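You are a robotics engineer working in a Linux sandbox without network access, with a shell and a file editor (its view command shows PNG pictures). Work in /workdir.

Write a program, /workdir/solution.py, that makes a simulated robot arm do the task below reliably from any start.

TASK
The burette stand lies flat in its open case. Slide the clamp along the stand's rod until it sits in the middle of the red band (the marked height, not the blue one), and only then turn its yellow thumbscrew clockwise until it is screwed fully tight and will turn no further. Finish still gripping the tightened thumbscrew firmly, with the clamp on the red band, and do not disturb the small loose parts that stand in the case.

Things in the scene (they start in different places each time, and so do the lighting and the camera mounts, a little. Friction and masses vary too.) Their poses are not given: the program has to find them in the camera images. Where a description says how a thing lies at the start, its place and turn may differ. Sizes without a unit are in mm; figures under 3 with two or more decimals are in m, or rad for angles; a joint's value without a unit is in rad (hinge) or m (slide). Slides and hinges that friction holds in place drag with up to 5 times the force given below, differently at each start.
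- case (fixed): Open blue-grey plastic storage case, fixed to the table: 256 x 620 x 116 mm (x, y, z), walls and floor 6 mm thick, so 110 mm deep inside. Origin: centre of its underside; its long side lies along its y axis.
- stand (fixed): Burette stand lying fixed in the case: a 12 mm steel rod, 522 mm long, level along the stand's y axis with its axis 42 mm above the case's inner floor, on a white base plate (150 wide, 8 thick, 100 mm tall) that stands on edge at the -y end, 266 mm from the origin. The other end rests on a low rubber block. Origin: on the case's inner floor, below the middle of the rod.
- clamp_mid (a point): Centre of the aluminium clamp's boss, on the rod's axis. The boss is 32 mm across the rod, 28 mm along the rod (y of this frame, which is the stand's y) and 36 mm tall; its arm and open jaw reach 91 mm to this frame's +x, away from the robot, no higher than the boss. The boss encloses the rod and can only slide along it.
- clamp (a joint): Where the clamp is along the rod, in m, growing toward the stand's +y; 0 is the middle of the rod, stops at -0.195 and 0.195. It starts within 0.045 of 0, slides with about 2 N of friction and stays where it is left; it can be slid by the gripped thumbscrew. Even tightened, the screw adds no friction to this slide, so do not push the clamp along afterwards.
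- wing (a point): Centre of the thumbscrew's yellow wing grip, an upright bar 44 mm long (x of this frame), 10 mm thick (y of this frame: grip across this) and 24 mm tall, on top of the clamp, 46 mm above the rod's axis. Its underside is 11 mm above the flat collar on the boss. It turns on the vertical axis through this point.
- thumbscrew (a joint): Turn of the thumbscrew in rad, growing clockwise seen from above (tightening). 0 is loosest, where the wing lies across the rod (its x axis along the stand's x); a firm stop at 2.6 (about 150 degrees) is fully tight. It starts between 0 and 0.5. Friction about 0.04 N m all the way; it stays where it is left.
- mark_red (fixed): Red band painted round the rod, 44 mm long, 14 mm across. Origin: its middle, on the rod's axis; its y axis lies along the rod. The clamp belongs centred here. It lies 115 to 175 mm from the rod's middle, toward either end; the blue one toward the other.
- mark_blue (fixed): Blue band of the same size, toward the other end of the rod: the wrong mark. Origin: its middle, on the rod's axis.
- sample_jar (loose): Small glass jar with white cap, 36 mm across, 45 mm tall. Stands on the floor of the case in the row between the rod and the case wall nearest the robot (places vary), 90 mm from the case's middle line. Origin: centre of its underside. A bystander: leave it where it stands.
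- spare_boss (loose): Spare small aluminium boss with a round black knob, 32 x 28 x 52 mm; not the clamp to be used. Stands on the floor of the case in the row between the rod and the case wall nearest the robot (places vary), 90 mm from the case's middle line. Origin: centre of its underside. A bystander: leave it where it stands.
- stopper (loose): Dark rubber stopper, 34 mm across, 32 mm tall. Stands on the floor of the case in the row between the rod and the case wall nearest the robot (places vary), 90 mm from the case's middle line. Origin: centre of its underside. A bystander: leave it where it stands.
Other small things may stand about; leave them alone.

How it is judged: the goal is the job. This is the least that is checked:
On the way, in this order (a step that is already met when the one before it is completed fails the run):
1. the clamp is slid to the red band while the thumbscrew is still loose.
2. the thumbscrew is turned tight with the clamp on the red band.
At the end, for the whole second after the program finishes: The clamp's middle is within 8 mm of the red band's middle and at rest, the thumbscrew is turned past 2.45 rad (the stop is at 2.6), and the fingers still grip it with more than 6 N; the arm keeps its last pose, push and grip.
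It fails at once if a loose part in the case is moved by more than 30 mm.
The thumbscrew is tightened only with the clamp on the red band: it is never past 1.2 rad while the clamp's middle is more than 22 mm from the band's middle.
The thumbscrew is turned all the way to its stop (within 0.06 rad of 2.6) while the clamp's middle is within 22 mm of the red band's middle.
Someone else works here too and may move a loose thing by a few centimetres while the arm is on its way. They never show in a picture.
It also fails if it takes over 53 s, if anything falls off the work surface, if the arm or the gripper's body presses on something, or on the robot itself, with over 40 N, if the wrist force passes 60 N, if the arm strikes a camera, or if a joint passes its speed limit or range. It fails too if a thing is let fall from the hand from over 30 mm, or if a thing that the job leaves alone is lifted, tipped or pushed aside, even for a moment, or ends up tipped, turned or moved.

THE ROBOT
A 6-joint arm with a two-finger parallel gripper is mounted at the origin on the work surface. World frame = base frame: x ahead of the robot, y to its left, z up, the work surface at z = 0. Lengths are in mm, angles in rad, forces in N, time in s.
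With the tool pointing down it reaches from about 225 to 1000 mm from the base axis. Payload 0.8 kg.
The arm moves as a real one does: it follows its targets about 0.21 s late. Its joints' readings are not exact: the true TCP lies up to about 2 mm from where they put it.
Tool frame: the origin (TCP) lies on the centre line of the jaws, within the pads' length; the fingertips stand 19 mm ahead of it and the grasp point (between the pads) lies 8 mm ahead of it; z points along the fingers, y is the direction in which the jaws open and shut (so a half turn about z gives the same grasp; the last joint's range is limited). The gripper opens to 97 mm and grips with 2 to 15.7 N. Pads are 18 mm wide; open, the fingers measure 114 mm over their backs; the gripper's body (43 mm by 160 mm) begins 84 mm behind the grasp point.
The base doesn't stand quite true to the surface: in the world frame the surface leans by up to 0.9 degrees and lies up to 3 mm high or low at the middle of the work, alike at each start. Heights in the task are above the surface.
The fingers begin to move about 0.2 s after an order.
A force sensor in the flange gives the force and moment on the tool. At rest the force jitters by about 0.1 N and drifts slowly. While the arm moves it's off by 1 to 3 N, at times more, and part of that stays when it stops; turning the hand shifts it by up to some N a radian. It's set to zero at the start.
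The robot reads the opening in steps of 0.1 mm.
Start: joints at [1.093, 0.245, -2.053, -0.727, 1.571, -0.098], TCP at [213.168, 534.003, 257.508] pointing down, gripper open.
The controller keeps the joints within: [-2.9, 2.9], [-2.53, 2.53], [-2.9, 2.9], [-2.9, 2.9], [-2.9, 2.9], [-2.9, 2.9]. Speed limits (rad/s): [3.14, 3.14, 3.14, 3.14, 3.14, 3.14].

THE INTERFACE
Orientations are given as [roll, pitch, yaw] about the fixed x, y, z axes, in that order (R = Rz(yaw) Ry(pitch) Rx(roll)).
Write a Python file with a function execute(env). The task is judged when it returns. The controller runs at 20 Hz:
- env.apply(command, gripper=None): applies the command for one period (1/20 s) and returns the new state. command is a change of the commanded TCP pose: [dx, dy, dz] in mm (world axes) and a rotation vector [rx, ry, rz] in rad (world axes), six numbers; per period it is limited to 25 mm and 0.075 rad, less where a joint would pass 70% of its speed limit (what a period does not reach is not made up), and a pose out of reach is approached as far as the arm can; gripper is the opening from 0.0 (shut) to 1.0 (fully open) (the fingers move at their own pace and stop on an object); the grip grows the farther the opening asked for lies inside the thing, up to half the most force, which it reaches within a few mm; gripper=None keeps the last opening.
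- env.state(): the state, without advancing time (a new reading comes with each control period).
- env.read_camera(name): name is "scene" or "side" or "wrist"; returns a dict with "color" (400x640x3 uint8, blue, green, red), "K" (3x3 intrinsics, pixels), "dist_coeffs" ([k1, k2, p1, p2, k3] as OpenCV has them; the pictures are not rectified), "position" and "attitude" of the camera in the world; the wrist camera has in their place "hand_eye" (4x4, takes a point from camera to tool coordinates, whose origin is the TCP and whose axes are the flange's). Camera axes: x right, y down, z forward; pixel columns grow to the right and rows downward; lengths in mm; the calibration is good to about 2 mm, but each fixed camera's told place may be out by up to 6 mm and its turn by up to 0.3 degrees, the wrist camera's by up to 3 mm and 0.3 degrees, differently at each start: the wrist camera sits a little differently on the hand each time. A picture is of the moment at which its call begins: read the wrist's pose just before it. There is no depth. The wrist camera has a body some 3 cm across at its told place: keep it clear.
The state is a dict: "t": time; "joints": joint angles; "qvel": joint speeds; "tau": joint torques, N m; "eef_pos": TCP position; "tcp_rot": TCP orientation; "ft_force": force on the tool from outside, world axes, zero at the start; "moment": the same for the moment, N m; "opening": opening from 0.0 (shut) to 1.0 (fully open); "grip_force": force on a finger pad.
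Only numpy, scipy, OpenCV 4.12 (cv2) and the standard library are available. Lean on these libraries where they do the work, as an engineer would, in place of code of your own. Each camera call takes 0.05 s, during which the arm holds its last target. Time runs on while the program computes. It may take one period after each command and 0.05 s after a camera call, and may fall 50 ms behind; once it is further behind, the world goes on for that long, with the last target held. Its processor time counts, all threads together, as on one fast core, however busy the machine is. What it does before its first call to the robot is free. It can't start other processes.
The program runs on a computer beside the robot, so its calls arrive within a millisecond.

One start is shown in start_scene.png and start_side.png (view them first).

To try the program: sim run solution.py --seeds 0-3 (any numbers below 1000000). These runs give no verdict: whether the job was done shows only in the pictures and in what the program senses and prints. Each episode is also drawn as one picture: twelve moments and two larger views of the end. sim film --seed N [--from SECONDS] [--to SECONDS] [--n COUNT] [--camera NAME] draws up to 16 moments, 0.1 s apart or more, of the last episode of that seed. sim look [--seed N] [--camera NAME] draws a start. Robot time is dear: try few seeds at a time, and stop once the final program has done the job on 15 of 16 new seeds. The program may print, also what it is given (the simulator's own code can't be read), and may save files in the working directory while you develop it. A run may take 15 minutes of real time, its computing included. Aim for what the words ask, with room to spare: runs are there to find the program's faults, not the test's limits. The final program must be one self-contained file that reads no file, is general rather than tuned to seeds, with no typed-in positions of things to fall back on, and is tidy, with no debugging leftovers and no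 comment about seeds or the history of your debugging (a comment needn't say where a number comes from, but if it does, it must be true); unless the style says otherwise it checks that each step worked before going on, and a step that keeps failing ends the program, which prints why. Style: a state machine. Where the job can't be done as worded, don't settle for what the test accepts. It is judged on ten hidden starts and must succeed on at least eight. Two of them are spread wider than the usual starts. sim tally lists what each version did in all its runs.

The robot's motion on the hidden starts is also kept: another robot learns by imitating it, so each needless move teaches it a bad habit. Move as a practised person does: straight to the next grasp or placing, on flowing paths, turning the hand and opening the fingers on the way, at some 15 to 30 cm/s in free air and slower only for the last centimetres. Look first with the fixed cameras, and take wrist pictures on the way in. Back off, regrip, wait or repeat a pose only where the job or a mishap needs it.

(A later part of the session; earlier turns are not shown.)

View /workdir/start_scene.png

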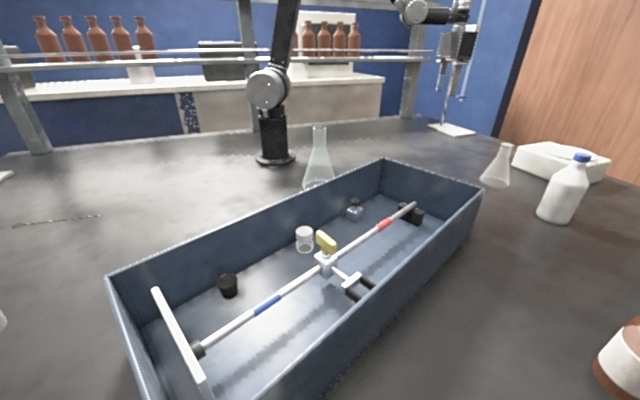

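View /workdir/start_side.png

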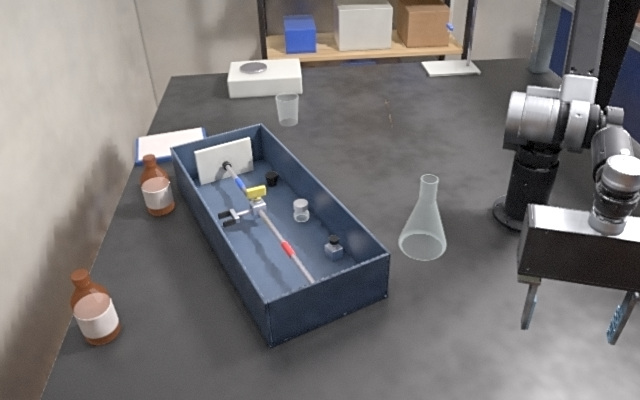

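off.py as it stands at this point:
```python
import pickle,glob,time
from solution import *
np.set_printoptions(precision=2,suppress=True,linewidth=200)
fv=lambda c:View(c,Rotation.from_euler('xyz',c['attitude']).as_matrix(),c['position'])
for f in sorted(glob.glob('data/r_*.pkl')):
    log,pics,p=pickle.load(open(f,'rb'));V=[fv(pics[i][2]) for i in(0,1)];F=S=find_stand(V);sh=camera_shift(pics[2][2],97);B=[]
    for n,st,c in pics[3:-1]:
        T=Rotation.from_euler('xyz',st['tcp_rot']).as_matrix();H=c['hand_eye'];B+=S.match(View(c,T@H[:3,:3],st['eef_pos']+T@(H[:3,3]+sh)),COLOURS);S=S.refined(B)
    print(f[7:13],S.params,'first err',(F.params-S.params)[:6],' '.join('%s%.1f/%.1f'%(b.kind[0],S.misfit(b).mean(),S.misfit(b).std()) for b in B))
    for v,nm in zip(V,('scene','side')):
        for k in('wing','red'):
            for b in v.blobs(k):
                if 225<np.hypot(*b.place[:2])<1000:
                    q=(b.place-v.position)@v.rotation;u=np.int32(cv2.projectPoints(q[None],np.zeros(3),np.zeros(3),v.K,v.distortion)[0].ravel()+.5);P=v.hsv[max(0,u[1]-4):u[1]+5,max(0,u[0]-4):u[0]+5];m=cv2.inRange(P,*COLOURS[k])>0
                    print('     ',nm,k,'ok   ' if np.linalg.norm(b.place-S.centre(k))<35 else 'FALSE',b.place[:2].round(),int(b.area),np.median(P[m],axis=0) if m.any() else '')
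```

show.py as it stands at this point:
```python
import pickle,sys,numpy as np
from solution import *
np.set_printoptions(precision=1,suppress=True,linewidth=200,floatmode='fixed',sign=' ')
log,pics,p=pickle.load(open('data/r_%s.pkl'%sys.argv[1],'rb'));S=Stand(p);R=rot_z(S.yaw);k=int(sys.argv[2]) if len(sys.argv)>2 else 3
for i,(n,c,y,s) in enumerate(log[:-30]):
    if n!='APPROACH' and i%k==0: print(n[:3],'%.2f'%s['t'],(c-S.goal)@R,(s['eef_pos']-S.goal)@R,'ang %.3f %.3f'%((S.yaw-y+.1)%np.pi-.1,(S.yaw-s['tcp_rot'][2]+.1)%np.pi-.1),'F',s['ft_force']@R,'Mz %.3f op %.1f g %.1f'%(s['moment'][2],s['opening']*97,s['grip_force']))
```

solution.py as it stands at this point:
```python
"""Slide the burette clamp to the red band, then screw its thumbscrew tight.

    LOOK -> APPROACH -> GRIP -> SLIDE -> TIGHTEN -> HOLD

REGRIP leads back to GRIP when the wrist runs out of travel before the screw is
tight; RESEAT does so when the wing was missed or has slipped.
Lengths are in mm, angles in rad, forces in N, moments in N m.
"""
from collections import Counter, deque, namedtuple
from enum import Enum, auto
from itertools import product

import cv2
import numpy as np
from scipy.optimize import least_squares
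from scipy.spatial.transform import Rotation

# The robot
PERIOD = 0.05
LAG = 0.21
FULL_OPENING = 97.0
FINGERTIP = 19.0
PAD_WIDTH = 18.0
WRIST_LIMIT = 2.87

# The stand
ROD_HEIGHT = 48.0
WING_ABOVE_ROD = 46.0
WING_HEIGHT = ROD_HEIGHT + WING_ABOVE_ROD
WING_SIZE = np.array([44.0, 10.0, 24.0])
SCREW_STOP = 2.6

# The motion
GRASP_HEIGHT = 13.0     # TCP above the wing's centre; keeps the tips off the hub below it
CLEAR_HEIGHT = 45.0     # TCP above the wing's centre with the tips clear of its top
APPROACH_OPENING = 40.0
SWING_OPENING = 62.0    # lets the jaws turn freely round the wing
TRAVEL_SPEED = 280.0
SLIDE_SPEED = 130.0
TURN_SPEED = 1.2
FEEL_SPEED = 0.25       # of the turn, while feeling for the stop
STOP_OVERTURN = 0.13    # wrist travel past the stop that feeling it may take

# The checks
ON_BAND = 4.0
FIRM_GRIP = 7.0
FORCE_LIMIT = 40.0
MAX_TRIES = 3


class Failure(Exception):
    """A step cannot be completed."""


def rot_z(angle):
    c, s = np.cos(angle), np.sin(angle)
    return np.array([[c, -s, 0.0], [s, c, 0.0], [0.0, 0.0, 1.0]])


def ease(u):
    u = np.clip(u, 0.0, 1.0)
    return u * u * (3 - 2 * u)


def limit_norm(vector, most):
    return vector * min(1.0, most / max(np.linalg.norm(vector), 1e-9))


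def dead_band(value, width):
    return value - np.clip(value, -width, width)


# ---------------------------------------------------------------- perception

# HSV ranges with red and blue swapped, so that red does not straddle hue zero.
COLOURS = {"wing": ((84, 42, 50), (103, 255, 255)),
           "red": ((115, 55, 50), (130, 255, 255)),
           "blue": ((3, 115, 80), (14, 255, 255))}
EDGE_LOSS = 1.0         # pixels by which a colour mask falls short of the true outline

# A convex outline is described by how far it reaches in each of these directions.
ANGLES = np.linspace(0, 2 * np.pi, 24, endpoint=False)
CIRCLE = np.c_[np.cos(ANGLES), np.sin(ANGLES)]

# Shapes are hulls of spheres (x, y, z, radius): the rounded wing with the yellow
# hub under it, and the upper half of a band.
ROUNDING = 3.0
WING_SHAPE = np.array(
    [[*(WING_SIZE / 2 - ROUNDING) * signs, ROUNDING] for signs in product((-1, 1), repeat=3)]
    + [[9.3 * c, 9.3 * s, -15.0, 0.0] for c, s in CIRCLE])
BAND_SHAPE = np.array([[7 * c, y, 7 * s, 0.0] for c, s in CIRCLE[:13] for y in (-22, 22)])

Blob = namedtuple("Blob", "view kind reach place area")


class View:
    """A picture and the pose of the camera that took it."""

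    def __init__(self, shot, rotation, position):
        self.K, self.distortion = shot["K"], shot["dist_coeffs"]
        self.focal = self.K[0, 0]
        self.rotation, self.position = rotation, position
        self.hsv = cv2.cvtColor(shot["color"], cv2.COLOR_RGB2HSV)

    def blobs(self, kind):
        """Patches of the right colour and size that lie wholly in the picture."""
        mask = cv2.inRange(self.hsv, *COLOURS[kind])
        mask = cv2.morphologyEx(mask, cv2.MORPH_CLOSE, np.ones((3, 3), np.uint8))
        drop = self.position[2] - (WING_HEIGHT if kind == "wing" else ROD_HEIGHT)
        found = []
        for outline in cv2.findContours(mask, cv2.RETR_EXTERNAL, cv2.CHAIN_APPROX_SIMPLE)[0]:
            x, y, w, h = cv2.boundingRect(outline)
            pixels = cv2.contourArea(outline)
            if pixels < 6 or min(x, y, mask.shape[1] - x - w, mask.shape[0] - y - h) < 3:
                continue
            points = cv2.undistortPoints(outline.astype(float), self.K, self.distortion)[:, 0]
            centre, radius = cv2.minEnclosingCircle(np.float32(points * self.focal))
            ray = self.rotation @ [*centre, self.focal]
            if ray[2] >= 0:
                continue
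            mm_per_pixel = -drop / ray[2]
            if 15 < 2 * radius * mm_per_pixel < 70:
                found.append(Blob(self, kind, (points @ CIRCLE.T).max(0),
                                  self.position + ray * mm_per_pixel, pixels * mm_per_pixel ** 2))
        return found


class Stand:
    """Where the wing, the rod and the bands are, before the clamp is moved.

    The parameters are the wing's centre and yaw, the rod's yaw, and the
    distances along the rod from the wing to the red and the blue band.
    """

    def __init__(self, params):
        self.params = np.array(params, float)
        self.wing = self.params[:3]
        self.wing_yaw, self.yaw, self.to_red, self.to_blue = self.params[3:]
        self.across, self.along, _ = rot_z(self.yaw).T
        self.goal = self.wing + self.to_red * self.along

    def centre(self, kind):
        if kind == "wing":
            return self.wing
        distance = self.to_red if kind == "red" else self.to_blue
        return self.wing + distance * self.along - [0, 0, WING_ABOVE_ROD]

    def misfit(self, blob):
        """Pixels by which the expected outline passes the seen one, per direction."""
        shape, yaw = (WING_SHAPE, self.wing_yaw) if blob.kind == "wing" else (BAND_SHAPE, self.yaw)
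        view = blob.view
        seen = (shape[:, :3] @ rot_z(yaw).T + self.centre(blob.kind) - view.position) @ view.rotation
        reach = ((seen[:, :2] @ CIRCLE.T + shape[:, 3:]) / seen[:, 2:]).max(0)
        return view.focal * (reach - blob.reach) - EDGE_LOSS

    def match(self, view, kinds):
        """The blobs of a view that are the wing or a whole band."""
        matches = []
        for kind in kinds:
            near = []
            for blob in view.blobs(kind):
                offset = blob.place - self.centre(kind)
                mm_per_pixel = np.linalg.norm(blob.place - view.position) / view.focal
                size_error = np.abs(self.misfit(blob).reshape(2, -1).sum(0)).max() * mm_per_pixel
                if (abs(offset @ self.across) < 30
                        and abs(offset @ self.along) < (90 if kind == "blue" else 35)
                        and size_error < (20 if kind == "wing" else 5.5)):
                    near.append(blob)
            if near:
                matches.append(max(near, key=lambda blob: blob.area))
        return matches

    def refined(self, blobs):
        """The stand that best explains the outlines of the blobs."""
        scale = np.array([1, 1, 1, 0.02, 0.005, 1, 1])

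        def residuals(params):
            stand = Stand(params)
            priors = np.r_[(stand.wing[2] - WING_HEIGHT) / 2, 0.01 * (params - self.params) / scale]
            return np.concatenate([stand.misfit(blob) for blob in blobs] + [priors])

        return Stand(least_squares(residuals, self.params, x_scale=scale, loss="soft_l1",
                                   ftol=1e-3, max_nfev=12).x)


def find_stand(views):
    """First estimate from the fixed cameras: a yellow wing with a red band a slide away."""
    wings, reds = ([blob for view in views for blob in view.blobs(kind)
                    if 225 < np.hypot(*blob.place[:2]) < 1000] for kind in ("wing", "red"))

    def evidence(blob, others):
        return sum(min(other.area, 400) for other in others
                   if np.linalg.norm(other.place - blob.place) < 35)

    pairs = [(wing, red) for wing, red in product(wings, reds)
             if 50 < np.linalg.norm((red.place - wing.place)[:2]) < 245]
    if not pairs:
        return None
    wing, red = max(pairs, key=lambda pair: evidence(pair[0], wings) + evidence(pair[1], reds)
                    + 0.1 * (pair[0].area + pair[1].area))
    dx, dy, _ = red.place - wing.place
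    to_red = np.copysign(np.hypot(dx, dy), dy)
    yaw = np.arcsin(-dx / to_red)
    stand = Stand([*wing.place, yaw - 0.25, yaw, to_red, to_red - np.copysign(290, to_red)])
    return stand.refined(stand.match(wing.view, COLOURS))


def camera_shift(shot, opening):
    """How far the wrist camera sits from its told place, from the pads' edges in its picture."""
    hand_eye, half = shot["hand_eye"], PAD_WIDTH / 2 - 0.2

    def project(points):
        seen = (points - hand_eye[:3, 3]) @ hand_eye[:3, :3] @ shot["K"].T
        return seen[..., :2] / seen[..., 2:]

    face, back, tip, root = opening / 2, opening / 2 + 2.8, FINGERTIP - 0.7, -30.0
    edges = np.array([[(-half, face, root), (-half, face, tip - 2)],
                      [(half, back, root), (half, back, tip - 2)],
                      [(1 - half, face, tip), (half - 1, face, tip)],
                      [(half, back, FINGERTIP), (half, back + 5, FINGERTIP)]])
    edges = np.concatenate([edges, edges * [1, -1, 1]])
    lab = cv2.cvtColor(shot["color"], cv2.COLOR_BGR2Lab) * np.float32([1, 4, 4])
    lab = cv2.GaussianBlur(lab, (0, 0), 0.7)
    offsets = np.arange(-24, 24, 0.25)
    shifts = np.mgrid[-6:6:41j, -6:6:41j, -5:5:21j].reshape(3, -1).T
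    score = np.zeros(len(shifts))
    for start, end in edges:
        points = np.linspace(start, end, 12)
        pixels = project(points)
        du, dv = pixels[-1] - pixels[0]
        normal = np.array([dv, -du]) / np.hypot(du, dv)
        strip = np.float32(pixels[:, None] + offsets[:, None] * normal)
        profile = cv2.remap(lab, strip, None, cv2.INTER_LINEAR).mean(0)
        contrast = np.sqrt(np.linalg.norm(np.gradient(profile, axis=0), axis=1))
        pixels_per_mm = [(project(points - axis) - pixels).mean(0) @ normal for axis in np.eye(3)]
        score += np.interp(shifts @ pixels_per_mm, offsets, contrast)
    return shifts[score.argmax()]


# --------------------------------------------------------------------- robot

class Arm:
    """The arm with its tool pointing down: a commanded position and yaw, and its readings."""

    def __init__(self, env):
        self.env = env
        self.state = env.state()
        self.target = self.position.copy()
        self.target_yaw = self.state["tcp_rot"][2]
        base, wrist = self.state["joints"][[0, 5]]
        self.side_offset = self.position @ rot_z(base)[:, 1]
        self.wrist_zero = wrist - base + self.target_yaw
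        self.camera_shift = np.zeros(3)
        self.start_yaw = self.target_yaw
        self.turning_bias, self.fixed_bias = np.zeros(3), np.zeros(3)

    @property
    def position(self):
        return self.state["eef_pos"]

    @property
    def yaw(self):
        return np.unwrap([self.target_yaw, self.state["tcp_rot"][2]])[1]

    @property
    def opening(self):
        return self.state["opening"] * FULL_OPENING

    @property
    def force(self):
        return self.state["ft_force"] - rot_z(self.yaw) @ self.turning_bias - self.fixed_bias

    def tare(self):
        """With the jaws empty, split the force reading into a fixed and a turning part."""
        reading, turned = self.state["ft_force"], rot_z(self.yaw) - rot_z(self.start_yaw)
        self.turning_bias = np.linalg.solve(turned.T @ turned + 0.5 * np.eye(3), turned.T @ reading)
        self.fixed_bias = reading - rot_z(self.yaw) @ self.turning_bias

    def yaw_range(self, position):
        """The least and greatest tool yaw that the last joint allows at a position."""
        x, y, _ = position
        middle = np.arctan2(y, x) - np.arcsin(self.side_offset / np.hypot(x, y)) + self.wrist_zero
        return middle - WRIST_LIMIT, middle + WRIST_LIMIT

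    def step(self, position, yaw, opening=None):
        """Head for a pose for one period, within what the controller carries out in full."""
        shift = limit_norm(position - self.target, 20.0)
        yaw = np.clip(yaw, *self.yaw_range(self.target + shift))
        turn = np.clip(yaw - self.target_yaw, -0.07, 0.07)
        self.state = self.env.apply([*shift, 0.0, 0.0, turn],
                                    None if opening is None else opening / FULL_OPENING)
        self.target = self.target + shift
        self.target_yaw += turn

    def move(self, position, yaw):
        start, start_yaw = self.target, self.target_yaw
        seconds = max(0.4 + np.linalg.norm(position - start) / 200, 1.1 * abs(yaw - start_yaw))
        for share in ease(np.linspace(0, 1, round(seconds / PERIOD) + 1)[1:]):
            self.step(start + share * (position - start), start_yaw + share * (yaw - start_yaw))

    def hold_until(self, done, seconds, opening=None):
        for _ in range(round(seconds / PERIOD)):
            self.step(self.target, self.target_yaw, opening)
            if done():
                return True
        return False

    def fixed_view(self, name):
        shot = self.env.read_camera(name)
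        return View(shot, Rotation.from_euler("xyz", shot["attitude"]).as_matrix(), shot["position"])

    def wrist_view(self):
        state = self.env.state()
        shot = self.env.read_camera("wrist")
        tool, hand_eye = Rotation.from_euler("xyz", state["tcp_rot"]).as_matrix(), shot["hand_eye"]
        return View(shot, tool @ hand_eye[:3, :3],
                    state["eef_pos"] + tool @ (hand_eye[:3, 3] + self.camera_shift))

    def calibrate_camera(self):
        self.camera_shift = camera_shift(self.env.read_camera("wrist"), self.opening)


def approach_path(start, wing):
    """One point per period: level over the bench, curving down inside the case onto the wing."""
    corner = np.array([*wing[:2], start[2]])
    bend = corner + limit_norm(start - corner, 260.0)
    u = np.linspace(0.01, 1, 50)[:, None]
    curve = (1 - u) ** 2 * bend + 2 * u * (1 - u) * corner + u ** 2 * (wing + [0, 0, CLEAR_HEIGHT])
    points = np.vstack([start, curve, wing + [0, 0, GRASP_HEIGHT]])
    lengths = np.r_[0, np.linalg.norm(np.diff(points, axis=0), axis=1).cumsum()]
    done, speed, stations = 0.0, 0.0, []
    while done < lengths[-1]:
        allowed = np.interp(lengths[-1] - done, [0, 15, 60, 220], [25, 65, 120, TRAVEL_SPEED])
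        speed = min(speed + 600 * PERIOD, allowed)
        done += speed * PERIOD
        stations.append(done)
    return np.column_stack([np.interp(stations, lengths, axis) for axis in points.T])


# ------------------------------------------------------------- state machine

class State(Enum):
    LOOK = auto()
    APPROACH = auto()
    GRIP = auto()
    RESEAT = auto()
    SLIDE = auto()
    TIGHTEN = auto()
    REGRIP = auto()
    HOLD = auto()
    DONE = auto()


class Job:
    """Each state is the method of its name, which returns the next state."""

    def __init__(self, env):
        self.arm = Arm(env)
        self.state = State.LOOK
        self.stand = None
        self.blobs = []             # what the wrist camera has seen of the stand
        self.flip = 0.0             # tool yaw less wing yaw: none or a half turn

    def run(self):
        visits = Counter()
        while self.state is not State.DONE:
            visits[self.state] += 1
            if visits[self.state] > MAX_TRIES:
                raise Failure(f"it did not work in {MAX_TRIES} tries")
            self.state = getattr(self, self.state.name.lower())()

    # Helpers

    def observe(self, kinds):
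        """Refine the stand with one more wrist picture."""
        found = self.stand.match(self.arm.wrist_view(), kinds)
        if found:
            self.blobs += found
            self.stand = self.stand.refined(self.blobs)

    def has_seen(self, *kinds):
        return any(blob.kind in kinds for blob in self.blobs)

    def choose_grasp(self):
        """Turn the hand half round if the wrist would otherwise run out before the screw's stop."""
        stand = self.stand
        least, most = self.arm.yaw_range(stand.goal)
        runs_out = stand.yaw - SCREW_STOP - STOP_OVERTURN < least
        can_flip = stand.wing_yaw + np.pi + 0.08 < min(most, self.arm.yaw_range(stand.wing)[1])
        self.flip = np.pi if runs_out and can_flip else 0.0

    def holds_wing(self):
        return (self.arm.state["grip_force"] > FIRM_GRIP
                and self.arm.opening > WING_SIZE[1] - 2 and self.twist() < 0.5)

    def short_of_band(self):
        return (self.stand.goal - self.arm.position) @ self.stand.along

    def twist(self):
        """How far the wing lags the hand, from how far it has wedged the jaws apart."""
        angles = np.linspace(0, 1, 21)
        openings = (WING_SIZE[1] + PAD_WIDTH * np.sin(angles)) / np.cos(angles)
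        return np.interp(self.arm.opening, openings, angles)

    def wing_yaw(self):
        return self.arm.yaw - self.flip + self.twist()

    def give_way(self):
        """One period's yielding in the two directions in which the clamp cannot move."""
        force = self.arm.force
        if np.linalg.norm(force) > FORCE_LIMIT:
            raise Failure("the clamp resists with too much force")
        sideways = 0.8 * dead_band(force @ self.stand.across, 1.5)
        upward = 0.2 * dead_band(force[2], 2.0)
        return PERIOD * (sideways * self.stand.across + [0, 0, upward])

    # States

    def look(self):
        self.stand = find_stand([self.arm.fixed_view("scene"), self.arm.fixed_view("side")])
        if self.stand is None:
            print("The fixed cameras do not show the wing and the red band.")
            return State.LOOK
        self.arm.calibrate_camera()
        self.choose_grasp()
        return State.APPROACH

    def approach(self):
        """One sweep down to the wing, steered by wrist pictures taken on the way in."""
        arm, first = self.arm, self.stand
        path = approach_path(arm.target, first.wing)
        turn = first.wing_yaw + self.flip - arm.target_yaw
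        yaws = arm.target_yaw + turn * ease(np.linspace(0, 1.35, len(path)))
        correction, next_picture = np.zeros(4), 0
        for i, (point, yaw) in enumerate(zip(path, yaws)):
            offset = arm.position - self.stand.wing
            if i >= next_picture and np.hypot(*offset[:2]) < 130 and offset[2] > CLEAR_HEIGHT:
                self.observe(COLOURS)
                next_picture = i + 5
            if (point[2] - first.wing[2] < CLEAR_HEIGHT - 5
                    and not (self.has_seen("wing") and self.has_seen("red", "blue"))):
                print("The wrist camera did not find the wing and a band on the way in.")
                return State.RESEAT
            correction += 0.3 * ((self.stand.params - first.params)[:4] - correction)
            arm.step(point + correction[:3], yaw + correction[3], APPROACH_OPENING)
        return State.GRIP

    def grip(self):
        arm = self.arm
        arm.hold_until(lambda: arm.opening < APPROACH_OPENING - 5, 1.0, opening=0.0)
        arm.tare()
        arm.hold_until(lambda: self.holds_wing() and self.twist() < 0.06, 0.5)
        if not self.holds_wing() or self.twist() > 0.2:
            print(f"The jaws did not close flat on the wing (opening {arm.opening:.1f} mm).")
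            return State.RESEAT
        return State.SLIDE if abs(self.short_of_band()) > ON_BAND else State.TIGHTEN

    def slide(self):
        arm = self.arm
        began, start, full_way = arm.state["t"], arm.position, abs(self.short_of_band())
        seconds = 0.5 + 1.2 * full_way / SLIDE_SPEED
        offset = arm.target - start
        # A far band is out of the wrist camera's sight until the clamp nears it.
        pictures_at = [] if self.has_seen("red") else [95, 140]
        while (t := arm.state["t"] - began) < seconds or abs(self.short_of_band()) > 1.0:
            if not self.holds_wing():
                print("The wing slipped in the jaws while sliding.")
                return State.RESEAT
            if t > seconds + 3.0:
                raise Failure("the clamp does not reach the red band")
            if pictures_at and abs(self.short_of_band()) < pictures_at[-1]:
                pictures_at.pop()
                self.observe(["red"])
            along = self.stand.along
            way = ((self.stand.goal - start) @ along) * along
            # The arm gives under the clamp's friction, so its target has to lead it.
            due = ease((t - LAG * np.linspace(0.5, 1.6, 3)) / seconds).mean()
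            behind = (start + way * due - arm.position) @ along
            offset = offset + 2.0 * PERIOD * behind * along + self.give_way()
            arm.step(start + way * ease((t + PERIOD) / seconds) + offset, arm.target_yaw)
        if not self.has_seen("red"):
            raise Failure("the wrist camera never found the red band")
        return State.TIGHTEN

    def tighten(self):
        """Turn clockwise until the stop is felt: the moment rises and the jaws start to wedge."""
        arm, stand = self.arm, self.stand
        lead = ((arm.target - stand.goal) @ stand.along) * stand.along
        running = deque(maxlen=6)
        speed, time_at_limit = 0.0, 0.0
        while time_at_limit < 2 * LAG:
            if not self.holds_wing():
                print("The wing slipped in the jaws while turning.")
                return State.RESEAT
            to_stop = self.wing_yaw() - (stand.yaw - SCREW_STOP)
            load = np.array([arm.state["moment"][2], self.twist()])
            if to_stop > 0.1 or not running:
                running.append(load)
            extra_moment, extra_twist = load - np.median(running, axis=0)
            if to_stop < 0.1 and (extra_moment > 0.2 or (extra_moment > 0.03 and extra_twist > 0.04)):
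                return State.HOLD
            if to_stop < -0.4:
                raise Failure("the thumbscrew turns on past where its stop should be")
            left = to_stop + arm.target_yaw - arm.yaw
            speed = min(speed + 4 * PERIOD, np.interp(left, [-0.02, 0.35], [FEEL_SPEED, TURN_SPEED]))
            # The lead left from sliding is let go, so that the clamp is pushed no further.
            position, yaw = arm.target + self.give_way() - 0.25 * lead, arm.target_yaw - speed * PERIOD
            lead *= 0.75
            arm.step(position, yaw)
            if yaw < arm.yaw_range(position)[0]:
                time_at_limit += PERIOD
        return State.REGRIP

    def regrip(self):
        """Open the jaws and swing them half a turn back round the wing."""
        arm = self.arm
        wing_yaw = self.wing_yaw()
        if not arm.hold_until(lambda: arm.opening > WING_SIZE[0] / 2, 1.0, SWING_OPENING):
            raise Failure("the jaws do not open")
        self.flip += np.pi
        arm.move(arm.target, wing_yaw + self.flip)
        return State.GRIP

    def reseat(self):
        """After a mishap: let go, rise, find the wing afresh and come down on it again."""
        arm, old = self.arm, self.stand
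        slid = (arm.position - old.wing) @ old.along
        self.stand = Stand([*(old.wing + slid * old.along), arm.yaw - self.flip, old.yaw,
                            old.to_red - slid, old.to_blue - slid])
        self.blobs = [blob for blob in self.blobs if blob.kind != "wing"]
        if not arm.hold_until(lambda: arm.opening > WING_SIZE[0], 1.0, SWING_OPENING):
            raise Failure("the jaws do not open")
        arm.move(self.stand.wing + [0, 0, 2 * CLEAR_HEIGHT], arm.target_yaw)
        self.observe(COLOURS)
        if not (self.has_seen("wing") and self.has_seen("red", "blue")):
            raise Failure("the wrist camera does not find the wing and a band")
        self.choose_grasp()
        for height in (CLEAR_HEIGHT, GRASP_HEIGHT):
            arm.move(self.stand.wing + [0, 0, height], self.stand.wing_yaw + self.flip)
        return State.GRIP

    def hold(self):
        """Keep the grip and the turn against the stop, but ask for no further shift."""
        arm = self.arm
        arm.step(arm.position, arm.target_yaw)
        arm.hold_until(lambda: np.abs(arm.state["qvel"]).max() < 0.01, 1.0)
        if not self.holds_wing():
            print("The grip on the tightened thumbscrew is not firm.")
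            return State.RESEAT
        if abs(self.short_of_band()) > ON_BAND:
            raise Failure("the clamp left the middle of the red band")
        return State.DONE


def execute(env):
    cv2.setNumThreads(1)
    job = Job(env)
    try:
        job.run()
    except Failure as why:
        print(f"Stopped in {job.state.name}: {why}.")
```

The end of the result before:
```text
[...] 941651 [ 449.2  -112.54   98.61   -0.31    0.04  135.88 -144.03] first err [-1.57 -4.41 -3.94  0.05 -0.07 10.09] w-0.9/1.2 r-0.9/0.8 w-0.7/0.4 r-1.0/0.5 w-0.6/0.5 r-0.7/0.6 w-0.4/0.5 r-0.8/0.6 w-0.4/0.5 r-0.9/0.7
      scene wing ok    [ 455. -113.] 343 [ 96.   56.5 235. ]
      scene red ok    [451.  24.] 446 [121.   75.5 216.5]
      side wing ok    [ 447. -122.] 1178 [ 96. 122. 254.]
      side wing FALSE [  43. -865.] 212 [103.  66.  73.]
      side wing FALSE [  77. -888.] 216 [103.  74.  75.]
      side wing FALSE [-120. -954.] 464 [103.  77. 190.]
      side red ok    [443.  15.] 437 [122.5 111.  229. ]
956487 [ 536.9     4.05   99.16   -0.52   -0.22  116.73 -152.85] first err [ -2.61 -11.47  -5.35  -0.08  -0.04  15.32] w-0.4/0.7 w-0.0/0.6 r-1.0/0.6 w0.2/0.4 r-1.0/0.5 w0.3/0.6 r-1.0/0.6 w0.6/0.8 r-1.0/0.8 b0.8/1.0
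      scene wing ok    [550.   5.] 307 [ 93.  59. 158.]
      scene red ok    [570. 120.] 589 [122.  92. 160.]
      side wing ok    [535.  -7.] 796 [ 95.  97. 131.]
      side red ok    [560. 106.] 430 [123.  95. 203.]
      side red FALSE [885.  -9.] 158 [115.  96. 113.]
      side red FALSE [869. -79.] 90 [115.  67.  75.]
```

```bash
cd /workdir; python3 - <<'E'
s=open('solution.py').read()
def rep(a,b):
    global s
    assert s.count(a)==1,a
    s=s.replace(a,b)
rep('(115, 55, 50)','(117, 55, 50)')
rep('EDGE_LOSS = 1.0','EDGE_LOSS = 0.6')
rep('''            return np.concatenate([stand.misfit(blob) for blob in blobs] + [priors])''','''            # Lighting swells or shrinks a mask all round, so that part of a misfit counts less.
            return np.concatenate([m - 0.7 * m.mean() for m in map(stand.misfit, blobs)] + [priors])''')
open('solution.py','w').write(s)
E
python3 off.py | grep -v ' ok  ' | cut -c1-190
# forced mishaps: wrong choice of grasp (needs a regrip) and a first grip that is too deep (needs a reseat)
cat > force.py <<'E'

_cg=Job.choose_grasp
def cg(self): self.flip=0.0
Job.choose_grasp=cg
_ap=Job.approach
def ap(self):
    r=_ap(self);self.arm.move(self.arm.target-[0,0,12],self.arm.target_yaw);return r
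Job.approach=ap
E
cat solution.py force.py tail.py > dev_forced.py; sim run dev_forced.py --seeds 8
```

```text
917428 [ 674.02  126.11   95.54   -0.35   -0.04 -174.53  114.5 ] first err [ 1.72  4.33 -1.67  0.04  0.01 -6.31] w0.0/0.6 w-0.9/0.5 w-0.4/0.3 b0.2/0.7 w-0.2/0.6 b0.6/1.0 w-0.1/0.7 b0.3/1.0 b
917860 [ 489.04  -92.59  101.18   -1.14   -0.72 -137.81  127.63] first err [-0.48  2.7  -7.38 -0.06  0.09 -5.61] w0.3/1.2 r0.2/1.4 b1.3/1.0 w0.6/0.8 r0.3/0.7 b1.1/1.3 w1.1/0.9 r0.4/0.7 b1.3/
      side wing FALSE [ 125. -960.] 203 [103.  76. 192.]
924768 [ 456.45 -107.78   96.1    -0.66   -0.24  199.06 -143.38] first err [-2.1   0.59 -2.14 -0.1  -0.    4.73] r-0.7/0.5 w0.7/0.8 r-0.9/0.6 b1.2/1.2 w-0.1/0.6 r-0.7/0.9 b0.4/0.6 w-0.5/0.4 
      side wing FALSE [108. 288.] 123 [101.  47.  73.]
926282 [ 603.82  -52.21   98.17   -0.46   -0.37 -139.67  144.08] first err [-1.97  9.5  -4.21  0.01  0.03 -6.25] w0.1/0.5 w0.8/0.8 r-0.4/0.4 w0.6/0.8 r-0.5/0.4 w0.6/0.7 r-0.5/0.4 w0.5/0.7 r-
930697 [ 493.06   55.85   97.52    0.14    0.29  144.97 -149.27] first err [ 3.43 17.63 -3.68  0.04  0.03 -4.7 ] w-0.5/0.6 r-0.4/0.6 w-0.1/0.7 r-0.2/0.4 w0.0/0.7 r0.1/0.3 w0.7/0.9 r0.3/0.6 w
939223 [ 547.93  106.8    94.51   -0.48   -0.4  -183.59  123.42] first err [ 0.13  6.02 -0.69  0.04  0.01 -1.87] w0.1/0.6 b0.6/0.8 w-0.2/0.7 r-0.4/0.8 b0.3/0.5 w0.2/0.4 r-0.4/0.7 b0.3/0.7 w-
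941651 [ 448.72 -112.7    96.83   -0.31    0.04  136.77 -144.03] first err [-1.29 -5.18 -2.86 -0.04  0.   -1.7 ] w-0.8/0.6 r-0.6/0.6 w-0.5/0.5 r-0.7/0.4 w-0.5/0.5 r-0.5/0.5 w-0.2/0.4 r-0.5/0
      side wing FALSE [  43. -865.] 212 [103.  66.  73.]
      side wing FALSE [  77. -888.] 216 [103.  74.  75.]
      side wing FALSE [-120. -954.] 464 [103.  77. 190.]
956487 [ 537.16    3.88   98.2    -0.52   -0.22  117.13 -153.42] first err [ -2.66 -11.32  -4.44   0.01   0.01   1.54] w-0.1/0.8 r-1.0/0.4 w0.3/0.6 r-0.6/0.6 w0.5/0.4 r-0.7/0.5 w0.6/0.5 r-0.
      side red FALSE [ 915. -314.] 364 [118.  77. 108.]
seed 8: ran (22.65 s, 0.05 s of it while the program computed)
  peaks (forces smoothed over 0.04 s; joint_speed as a share of its limit): {'wrist_N': 9.83, 'joint_speed': 0.43}
  printed:
    The jaws did not close flat on the wing (opening 14.0 mm).
    956487 APPROACH@0.2 GRIP@4.6 RESEAT@5.4 GRIP@8.0 SLIDE@8.6 TIGHTEN@10.4 REGRIP@12.9 GRIP@16.8 TIGHTEN@17.4 HOLD@18.1 end 18.6
    stand [ 538.26    3.55   98.58   -0.54   -0.23  116.44 -155.01] th0 0.31 first-err [ -3.77 -10.98  -4.82   0.03   0.02   2.24] cam [ 1.8  0.6 -0.5] flip 3.1
    hold: grip min 8.9 open 11.8->11.8 Mz 0.16 moved 0.00 short -0.6 | turn Mz med 0.19 max 0.32, open max 10.9 q6 -0.30..2.87
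    held force (tool axes) [ 6.29 -1.73 -4.6 ] bias drift [-0.65  0.33 -0.03] raw [-2.15 -4.44 -0.29] {'red': 6, 'wing': 1, 'blue': 1} rms 1.3
    AFTER: screw 2.618, clamp to band -2.1 (stubs; rms 0.9 0.5), -3.2 (planned goal)
seed 8 drawn, picture: /workdir/pics/film_21_8.png
1 run
```

```bash
cd /workdir; python3 - <<'E'
s=open('solution.py').read()
def rep(a,b):
    global s
    assert s.count(a)==1,a
    s=s.replace(a,b)
rep('''Blob = namedtuple("Blob", "view kind reach place area")''','''# A patch of colour. Its place assumes the known height; its weight is area times brightness.
Blob = namedtuple("Blob", "view kind reach place weight")''')
rep('''                found.append(Blob(self, kind, (points @ CIRCLE.T).max(0),
                                  self.position + ray * mm_per_pixel, pixels * mm_per_pixel ** 2))''','''                box = np.s_[y:y + h, x:x + w]
                brightness = cv2.mean(self.hsv[box], mask[box])[2] / 255
                found.append(Blob(self, kind, (points @ CIRCLE.T).max(0),
                                  self.position + ray * mm_per_pixel,
                                  pixels * mm_per_pixel ** 2 * brightness))''')
s=s.replace('.area','.weight').replace('other.weight, 400','other.weight, 350')
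rep('''            if to_stop < 0.1 and (extra_moment > 0.2 or (extra_moment > 0.03 and extra_twist > 0.04)):
                return State.HOLD
''','''            target_to_stop = to_stop + arm.target_yaw - arm.yaw
            resists = extra_moment > 0.2 or (extra_moment > 0.03 and extra_twist > 0.04)
            if resists and to_stop < 0.1 and (target_to_stop < -0.03 or extra_twist > 0.15):
                return State.HOLD
''')
rep('''            left = to_stop + arm.target_yaw - arm.yaw
            speed = min(speed + 4 * PERIOD, np.interp(left, [-0.02, 0.35], [FEEL_SPEED, TURN_SPEED]))
''','''            speed = min(speed + 4 * PERIOD,
                        np.interp(target_to_stop, [-0.02, 0.35], [FEEL_SPEED, TURN_SPEED]))
''')
rep('''            position, yaw = arm.target + self.give_way() - 0.25 * lead, arm.target_yaw - speed * PERIOD
''','''            position = arm.target + self.give_way() - 0.25 * lead
            yaw = arm.target_yaw - speed * PERIOD
''')
rep('''red band")
        return State.DONE''','''red band")
        print(f"Done: clamp {abs(self.short_of_band()):.1f} mm from the red band's middle, "
              f"stop felt at {self.stand.yaw - self.wing_yaw():.2f} rad, "
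              f"grip {arm.state['grip_force']:.1f} N.")
        return State.DONE''')
open('solution.py','w').write(s)
E
python3 off.py | grep -v '^  ' | cut -c1-125; sim run solution.py --seeds 100-105 | grep -v printed
```

```text
917428 [ 674.02  126.11   95.54   -0.35   -0.04 -174.53  114.5 ] first err [ 1.72  4.33 -1.67  0.04  0.01 -6.31] w0.0/0.6 w-0
seed 100: ran (11.27 s, 0.07 s of it while the program computed)
  peaks (forces smoothed over 0.04 s; joint_speed as a share of its limit): {'wrist_N': 11.92, 'joint_speed': 0.4}
    Done: clamp 3.6 mm from the red band's middle, stop felt at 2.64 rad, grip 9.2 N.
seed 101: ran (10.75 s, 0.05 s of it while the program computed)
  peaks (forces smoothed over 0.04 s; joint_speed as a share of its limit): {'wrist_N': 8.63, 'joint_speed': 0.5}
    Done: clamp 2.6 mm from the red band's middle, stop felt at 2.64 rad, grip 9.0 N.
seed 102: ran (11.36 s, 0.06 s of it while the program computed)
  peaks (forces smoothed over 0.04 s; joint_speed as a share of its limit): {'wrist_N': 24.49, 'joint_speed': 0.39}
    Done: clamp 0.4 mm from the red band's middle, stop felt at 2.65 rad, grip 11.4 N.
seed 103: ran (11.66 s, 0.06 s of it while the program computed)
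  peaks (forces smoothed over 0.04 s; joint_speed as a share of its limit): {'wrist_N': 10.39, 'joint_speed': 0.39}
    Done: clamp 0.1 mm from the red band's middle, stop felt at 2.64 rad, grip 9.6 N.
seed 104: ran (11.05 s)
  peaks (forces smoothed over 0.04 s; joint_speed as a share of its limit): {'wrist_N': 19.27, 'joint_speed': 0.39}
    Done: clamp 0.4 mm from the red band's middle, stop felt at 2.62 rad, grip 8.5 N.
seed 105: ran (11.0 s, 0.05 s of it while the program computed)
  peaks (forces smoothed over 0.04 s; joint_speed as a share of its limit): {'wrist_N': 19.7, 'joint_speed': 0.39}
    Done: clamp 0.0 mm from the red band's middle, stop felt at 2.65 rad, grip 11.6 N.
seed 100 drawn, picture: /workdir/pics/film_27_100.png
seed 101 drawn, picture: /workdir/pics/film_27_101.png
seed 102 drawn, picture: /workdir/pics/film_27_102.png
seed 103 drawn, picture: /workdir/pics/film_27_103.png
seed 104 drawn, picture: /workdir/pics/film_27_104.png
seed 105 drawn, picture: /workdir/pics/film_27_105.png
6 run
Traceback (most recent call last):
  File "/workdir/off.py", line 15, in <module>
    print('     ',nm,k,'ok   ' if np.linalg.norm(b.place-S.centre(k))<35 else 'FALSE',b.place[:2].round(),int(b.area),np.median(P[m],axis=0) if m.any() else '')
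                                                                                                              ^^^^^^
AttributeError: 'Blob' object has no attribute 'area'
```

```bash
cd /workdir; sed -i 's/b\.area/b.weight/g' off.py tail.py; cat solution.py tail.py > dev.py; sim run dev.py --seeds 100-101 | grep -v drawn; for f in $(ls -t data/r_* | head -2); do python3 show.py $(basename $f .pkl | cut -c3-) 3 | grep -v DON; echo; done
```

```text
seed 100: ran (13.95 s)
  peaks (forces smoothed over 0.04 s; joint_speed as a share of its limit): {'wrist_N': 12.0, 'joint_speed': 0.4}
  printed:
    Done: clamp 3.6 mm from the red band's middle, stop felt at 2.64 rad, grip 9.2 N.
    954018 APPROACH@0.2 GRIP@4.2 SLIDE@4.7 TIGHTEN@6.7 HOLD@9.4 end 9.9
    stand [ 636.5    17.63  101.96   -0.64   -0.25  146.22 -161.26] th0 0.39 first-err [ 2.4   3.93 -8.09  0.04  0.01  0.33] cam [ 3.   0.  -1.5] flip 3.1
    hold: grip min 9.0 open 11.9->11.9 Mz 0.21 moved 0.08 short -3.7 | turn Mz med 0.13 max 0.19, open max 11.0 q6 -2.57..0.01
    held force (tool axes) [-2.07  1.36 -2.35] bias drift [-1.38 -0.23 -0.69] raw [-4.96 -1.56 -0.59] {'wing': 5, 'red': 5, 'blue': 3} rms 1.4
    AFTER: screw 2.633, clamp to band -0.3 (stubs; rms 0.9 0.4), -3.3 (planned goal)
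seed 101: ran (13.4 s)
  peaks (forces smoothed over 0.04 s; joint_speed as a share of its limit): {'wrist_N': 9.24, 'joint_speed': 0.5}
  printed:
    Done: clamp 2.8 mm from the red band's middle, stop felt at 2.64 rad, grip 8.7 N.
    954661 APPROACH@0.2 GRIP@3.8 SLIDE@4.2 TIGHTEN@6.2 HOLD@8.9 end 9.3
    stand [ 468.17   66.95   95.48   -0.36   -0.04  129.85 -150.2 ] th0 0.32 first-err [ 0.2  -4.74 -1.62 -0.09 -0.    0.08] cam [ 2.4 -0.9 -1. ] flip 3.1
    hold: grip min 8.8 open 11.9->11.9 Mz 0.25 moved 0.05 short -2.8 | turn Mz med 0.24 max 0.44, open max 11.0 q6 -2.76..-0.07
    held force (tool axes) [ 6.49 -0.46 -2.05] bias drift [ 1.1   1.64 -1.12] raw [ 6.18  5.84 -1.35] {'red': 5, 'wing': 3} rms 0.7
    AFTER: screw 2.607, clamp to band -4.4 (stubs; rms 0.6 0.5), -4.0 (planned goal)
2 run
GRI 4.35 [   0.0 -146.2   13.0] [   0.1 -145.9   15.5] ang 0.386 0.385 F [ 1.3  3.9  0.7] Mz 0.022 op 40.0 g 0.0
GRI 4.50 [   0.0 -146.2   13.0] [   0.2 -145.9   14.3] ang 0.386 0.386 F [ 1.6  3.4  0.7] Mz 0.013 op 30.8 g 0.0
GRI 4.65 [   0.0 -146.2   13.0] [   0.2 -146.0   14.1] ang 0.386 0.386 F [ 0.0 -0.6  1.9] Mz 0.026 op 10.0 g 8.0
SLI 4.80 [   0.0 -143.5   13.0] [   0.2 -146.0   14.1] ang 0.386 0.386 F [ 0.4  1.8  3.4] Mz 0.039 op 10.0 g 7.9
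SLI 4.95 [   0.0 -135.8   13.0] [   0.3 -146.0   14.0] ang 0.386 0.390 F [-1.5  1.7  7.2] Mz 0.101 op 10.0 g 7.9
SLI 5.10 [  -0.1 -123.5   13.2] [   0.1 -142.7   14.0] ang 0.386 0.393 F [ 1.5 -0.8  7.2] Mz 0.120 op 10.0 g 7.9
SLI 5.25 [  -0.1 -108.0   13.4] [   0.1 -132.8   13.9] ang 0.386 0.394 F [ 0.5 -1.4  7.7] Mz 0.127 op 10.0 g 7.9
SLI 5.40 [ -0.1 -90.6  13.5] [  -0.0 -119.0   13.8] ang 0.386 0.394 F [-0.3 -1.3  7.1] Mz 0.120 op 10.0 g 7.9
SLI 5.55 [ -0.1 -72.4  13.7] [  -0.1 -102.7   13.7] ang 0.386 0.394 F [-0.2 -0.9  7.7] Mz 0.141 op 10.0 g 7.9
SLI 5.70 [ -0.2 -54.3  13.8] [ -0.2 -85.1  13.6] ang 0.386 0.394 F [ 0.4 -0.8  7.4] Mz 0.123 op 10.0 g 7.9
SLI 5.85 [ -0.2 -37.1  14.0] [ -0.3 -67.2  13.5] ang 0.386 0.394 F [ 0.0 -0.7  7.3] Mz 0.136 op 10.0 g 7.9
SLI 6.00 [ -0.2 -21.7  14.1] [ -0.4 -49.9  13.3] ang 0.386 0.394 F [-0.0 -0.5  7.0] Mz 0.097 op 10.0 g 7.9
SLI 6.15 [-0.2 -9.1 14.2] [ -0.5 -34.0  13.2] ang 0.386 0.393 F [-0.6 -1.4  6.7] Mz 0.095 op 10.0 g 7.9
SLI 6.30 [-0.2  0.0 14.3] [ -0.6 -20.4  13.1] ang 0.386 0.393 F [-0.4 -0.7  6.2] Mz 0.094 op 10.0 g 7.9
SLI 6.45 [-0.3  4.7 14.4] [-0.6 -9.8 13.1] ang 0.386 0.393 F [ 0.5 -0.1  3.7] Mz 0.118 op 10.0 g 7.9
SLI 6.60 [-0.3  5.0 14.4] [-0.7 -1.5 13.1] ang 0.386 0.390 F [ 1.7 -0.3  0.7] Mz 0.071 op 10.0 g 7.8
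TIG 6.75 [-0.2  2.7 14.4] [-0.8  2.2 13.1] ang 0.416 0.389 F [ 3.7 -0.1 -3.7] Mz 0.043 op 10.0 g 7.8
TIG 6.90 [-0.1  1.2 14.3] [-0.9  2.6 13.1] ang 0.536 0.416 F [ 4.3  0.1 -5.2] Mz 0.150 op 10.0 g 7.9
TIG 7.05 [  0.1   0.5  14.2] [-0.9  2.7 13.1] ang 0.716 0.508 F [ 6.1 -0.2 -5.8] Mz 0.142 op 10.0 g 7.9
TIG 7.20 [  0.5   0.2  14.1] [-0.8  2.8 13.2] ang 0.896 0.657 F [ 7.0  0.7 -6.2] Mz 0.137 op 10.1 g 7.9
TIG 7.35 [  1.0   0.1  13.9] [-0.8  2.9 13.2] ang 1.076 0.827 F [ 7.2  0.9 -6.8] Mz 0.132 op 10.1 g 7.9
TIG 7.50 [  1.6   0.0  13.8] [-0.7  3.0 13.3] ang 1.256 1.004 F [ 9.0  1.7 -8.5] Mz 0.141 op 10.3 g 7.9
TIG 7.65 [  2.3   0.0  13.5] [-0.5  3.2 13.3] ang 1.436 1.183 F [ 5.4 -1.0 -6.2] Mz 0.135 op 10.3 g 7.9
TIG 7.80 [  2.6   0.0  13.4] [-0.2  3.3 13.2] ang 1.616 1.363 F [ 3.5 -1.9 -3.6] Mz 0.131 op 10.3 g 7.9
TIG 7.95 [  2.8   0.0  13.3] [  0.1   3.4  13.2] ang 1.796 1.543 F [ 3.0 -2.6 -2.2] Mz 0.118 op 10.3 g 7.9
TIG 8.10 [  2.8   0.0  13.3] [  0.3   3.5  13.2] ang 1.976 1.723 F [ 2.1 -4.7 -3.9] Mz 0.131 op 10.3 g 7.9
TIG 8.25 [  2.9   0.0  13.2] [  0.5   3.5  13.2] ang 2.156 1.902 F [ 2.3 -3.6 -2.9] Mz 0.134 op 10.3 g 7.9
TIG 8.40 [  3.1   0.0  13.2] [  0.7   3.6  13.2] ang 2.334 2.082 F [ 2.8 -3.5 -4.1] Mz 0.117 op 10.3 g 7.9
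TIG 8.55 [  3.3   0.0  13.1] [  0.9   3.7  13.2] ang 2.468 2.257 F [ 1.7 -4.2 -3.5] Mz 0.113 op 10.3 g 7.8
TIG 8.70 [  3.4   0.0  13.0] [  1.1   3.8  13.2] ang 2.557 2.402 F [ 1.6 -3.3 -3.6] Mz 0.094 op 10.3 g 7.8
TIG 8.85 [  3.5   0.0  12.9] [  1.2   3.8  13.2] ang 2.616 2.508 F [ 0.2 -4.4 -4.0] Mz 0.098 op 10.3 g 7.8
TIG 9.00 [  3.5   0.0  12.9] [  1.3   3.9  13.2] ang 2.656 2.580 F [-0.1 -3.6 -2.2] Mz 0.088 op 10.3 g 7.8
TIG 9.15 [  3.5   0.0  12.9] [  1.3   3.9  13.2] ang 2.694 2.631 F [-1.5 -3.8 -2.4] Mz 0.118 op 10.3 g 7.9
TIG 9.30 [  3.5   0.0  12.8] [  1.4   3.9  13.2] ang 2.731 2.672 F [-0.8 -2.5 -3.3] Mz 0.179 op 10.8 g 8.3
HOL 9.45 [  1.5   3.8  13.2] [  1.5   3.7  13.2] ang 2.744 2.711 F [-3.4  0.3 -2.0] Mz 0.203 op 11.4 g 8.9
HOL 9.60 [  1.5   3.8  13.2] [  1.5   3.7  13.2] ang 2.744 2.735 F [-2.8  0.4 -2.5] Mz 0.233 op 11.8 g 9.3
HOL 9.75 [  1.5   3.8  13.2] [  1.5   3.7  13.2] ang 2.744 2.742 F [-4.1  0.5 -1.6] Mz 0.223 op 11.9 g 9.3
HOL 9.90 [  1.5   3.8  13.2] [  1.5   3.6  13.2] ang 2.744 2.745 F [-5.3  1.4 -1.4] Mz 0.219 op 11.9 g 9.2

GRI 3.75 [  -0.0 -129.9   13.0] [   0.2 -129.4   19.6] ang 0.322 0.322 F [-1.9 -4.9  0.5] Mz 0.234 op 40.0 g 0.0
GRI 3.90 [  -0.0 -129.9   13.0] [   0.0 -129.4   15.2] ang 0.322 0.322 F [-2.6 -5.6  0.5] Mz 0.286 op 40.0 g 0.0
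GRI 4.05 [  -0.0 -129.9   13.0] [   0.2 -129.4   14.3] ang 0.322 0.322 F [-2.7 -5.5  0.2] Mz 0.276 op 23.9 g 0.0
SLI 4.20 [  -0.0 -129.5   13.0] [   0.2 -129.6   14.1] ang 0.322 0.322 F [-3.2 -6.4  2.2] Mz 0.154 op 10.1 g 7.9
SLI 4.35 [  -0.0 -124.9   13.0] [   0.2 -129.6   14.1] ang 0.322 0.322 F [-3.0 -6.4  1.9] Mz 0.174 op 10.1 g 7.8
SLI 4.50 [  -0.0 -115.2   13.1] [   0.2 -128.7   14.0] ang 0.322 0.326 F [-3.5 -9.0  6.8] Mz 0.198 op 10.0 g 7.8
SLI 4.65 [   0.2 -101.6   13.1] [   0.0 -121.9   14.1] ang 0.322 0.328 F [ 2.4 -9.9  3.3] Mz 0.234 op 10.0 g 7.8
SLI 4.80 [  0.5 -85.6  13.2] [   0.1 -110.3   14.0] ang 0.322 0.328 F [ 0.8 -9.2  2.5] Mz 0.238 op 10.0 g 7.8
SLI 4.95 [  0.7 -68.2  13.2] [  0.2 -95.6  13.8] ang 0.322 0.328 F [ 0.3 -9.5  4.5] Mz 0.235 op 10.0 g 7.8
SLI 5.10 [  0.8 -50.8  13.3] [  0.3 -77.9  13.7] ang 0.322 0.327 F [ -0.9 -10.6   5.2] Mz 0.246 op 10.0 g 7.8
SLI 5.25 [  0.8 -34.6  13.4] [  0.3 -59.7  13.5] ang 0.322 0.325 F [-1.0 -9.8  4.4] Mz 0.206 op 10.1 g 7.8
SLI 5.40 [  0.8 -20.6  13.4] [  0.4 -41.8  13.4] ang 0.322 0.323 F [ 0.1 -9.9  1.8] Mz 0.193 op 10.1 g 7.8
SLI 5.55 [ 0.9 -9.7 13.4] [  0.4 -26.4  13.3] ang 0.322 0.322 F [  0.7 -10.6  -1.8] Mz 0.172 op 10.1 g 7.8
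SLI 5.70 [ 1.1 -2.8 13.4] [  0.4 -14.3  13.3] ang 0.322 0.321 F [ 0.4 -8.6 -3.2] Mz 0.194 op 10.1 g 7.8
SLI 5.85 [ 1.3 -0.5 13.3] [ 0.4 -5.9 13.2] ang 0.322 0.321 F [ 1.2 -8.7 -5.3] Mz 0.170 op 10.1 g 7.8
SLI 6.00 [ 1.4 -0.6 13.2] [ 0.4 -1.9 13.2] ang 0.322 0.321 F [-0.2 -9.0 -6.2] Mz 0.189 op 10.1 g 7.8
TIG 6.15 [ 1.5 -0.4 13.1] [ 0.5 -0.7 13.2] ang 0.332 0.321 F [-1.3 -9.1 -5.9] Mz 0.192 op 10.1 g 7.8
TIG 6.30 [ 1.5 -0.2 12.9] [ 0.5 -0.3 13.2] ang 0.422 0.334 F [-1.1 -8.6 -6.6] Mz 0.368 op 10.0 g 7.8
TIG 6.45 [ 1.5 -0.1 12.8] [  0.6   0.1  13.2] ang 0.592 0.403 F [-1.5 -9.8 -5.6] Mz 0.442 op 10.1 g 7.9
TIG 6.60 [ 1.5 -0.0 12.7] [  0.5   0.4  13.2] ang 0.772 0.539 F [-3.4 -8.9 -4.3] Mz 0.408 op 10.1 g 7.9
TIG 6.75 [ 1.5 -0.0 12.7] [  0.5   0.6  13.1] ang 0.952 0.706 F [-3.3 -6.9 -2.7] Mz 0.350 op 10.1 g 7.9
TIG 6.90 [ 1.4 -0.0 12.6] [  0.4   0.8  13.1] ang 1.132 0.882 F [-4.6 -7.2 -2.3] Mz 0.330 op 10.1 g 7.9
TIG 7.05 [ 1.3 -0.0 12.6] [  0.3   0.9  13.1] ang 1.312 1.061 F [-4.9 -5.7 -1.8] Mz 0.298 op 10.1 g 8.0
TIG 7.20 [ 1.1 -0.0 12.6] [  0.2   1.1  13.1] ang 1.492 1.241 F [-6.7 -5.3 -1.3] Mz 0.289 op 10.3 g 8.0
TIG 7.35 [ 0.7 -0.0 12.6] [  0.0   1.4  13.1] ang 1.672 1.421 F [-8.8 -4.2 -0.5] Mz 0.242 op 10.3 g 8.0
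TIG 7.50 [ 0.0 -0.0 12.6] [-0.1  1.7 13.0] ang 1.852 1.600 F [-7.9 -3.7 -0.8] Mz 0.247 op 10.3 g 8.0
TIG 7.65 [-0.6 -0.0 12.6] [-0.3  2.0 13.0] ang 2.032 1.780 F [-8.3 -4.2  0.2] Mz 0.199 op 10.3 g 8.0
TIG 7.80 [-1.4 -0.0 12.6] [-0.5  2.3 13.0] ang 2.212 1.960 F [-8.0 -3.2  1.3] Mz 0.211 op 10.3 g 8.0
TIG 7.95 [-2.1 -0.0 12.6] [-0.6  2.6 13.0] ang 2.382 2.140 F [-9.5 -2.9  1.1] Mz 0.178 op 10.3 g 8.0
TIG 8.10 [-3.0 -0.0 12.6] [-0.8  2.8 13.0] ang 2.500 2.308 F [-6.5 -2.3  1.1] Mz 0.182 op 10.3 g 8.0
TIG 8.25 [-3.6 -0.0 12.6] [-1.0  2.9 13.0] ang 2.578 2.441 F [-2.8 -2.0  0.1] Mz 0.149 op 10.3 g 8.0
TIG 8.40 [-3.8 -0.0 12.6] [-1.1  2.9 13.0] ang 2.630 2.536 F [-0.8 -1.3 -0.8] Mz 0.156 op 10.3 g 8.0
TIG 8.55 [-3.9 -0.0 12.6] [-1.2  3.0 13.0] ang 2.668 2.600 F [-0.2 -1.9 -0.9] Mz 0.157 op 10.3 g 8.0
TIG 8.70 [-4.0 -0.0 12.6] [-1.3  3.0 13.1] ang 2.705 2.647 F [ 1.1 -1.0 -2.7] Mz 0.177 op 10.5 g 8.1
TIG 8.85 [-4.0 -0.0 12.6] [-1.5  2.9 13.1] ang 2.743 2.688 F [ 5.3  1.2 -3.8] Mz 0.248 op 11.0 g 8.5
HOL 9.00 [-1.5  2.9 13.1] [-1.7  2.8 13.1] ang 2.743 2.723 F [ 5.4  2.1 -1.3] Mz 0.266 op 11.6 g 8.9
HOL 9.15 [-1.5  2.9 13.1] [-1.9  2.8 13.1] ang 2.743 2.737 F [ 7.8  2.3  0.5] Mz 0.271 op 11.9 g 9.0
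HOL 9.30 [-1.5  2.9 13.1] [-2.0  2.8 13.1] ang 2.743 2.742 F [10.5  2.8 -3.6] Mz 0.253 op 11.9 g 8.7
```

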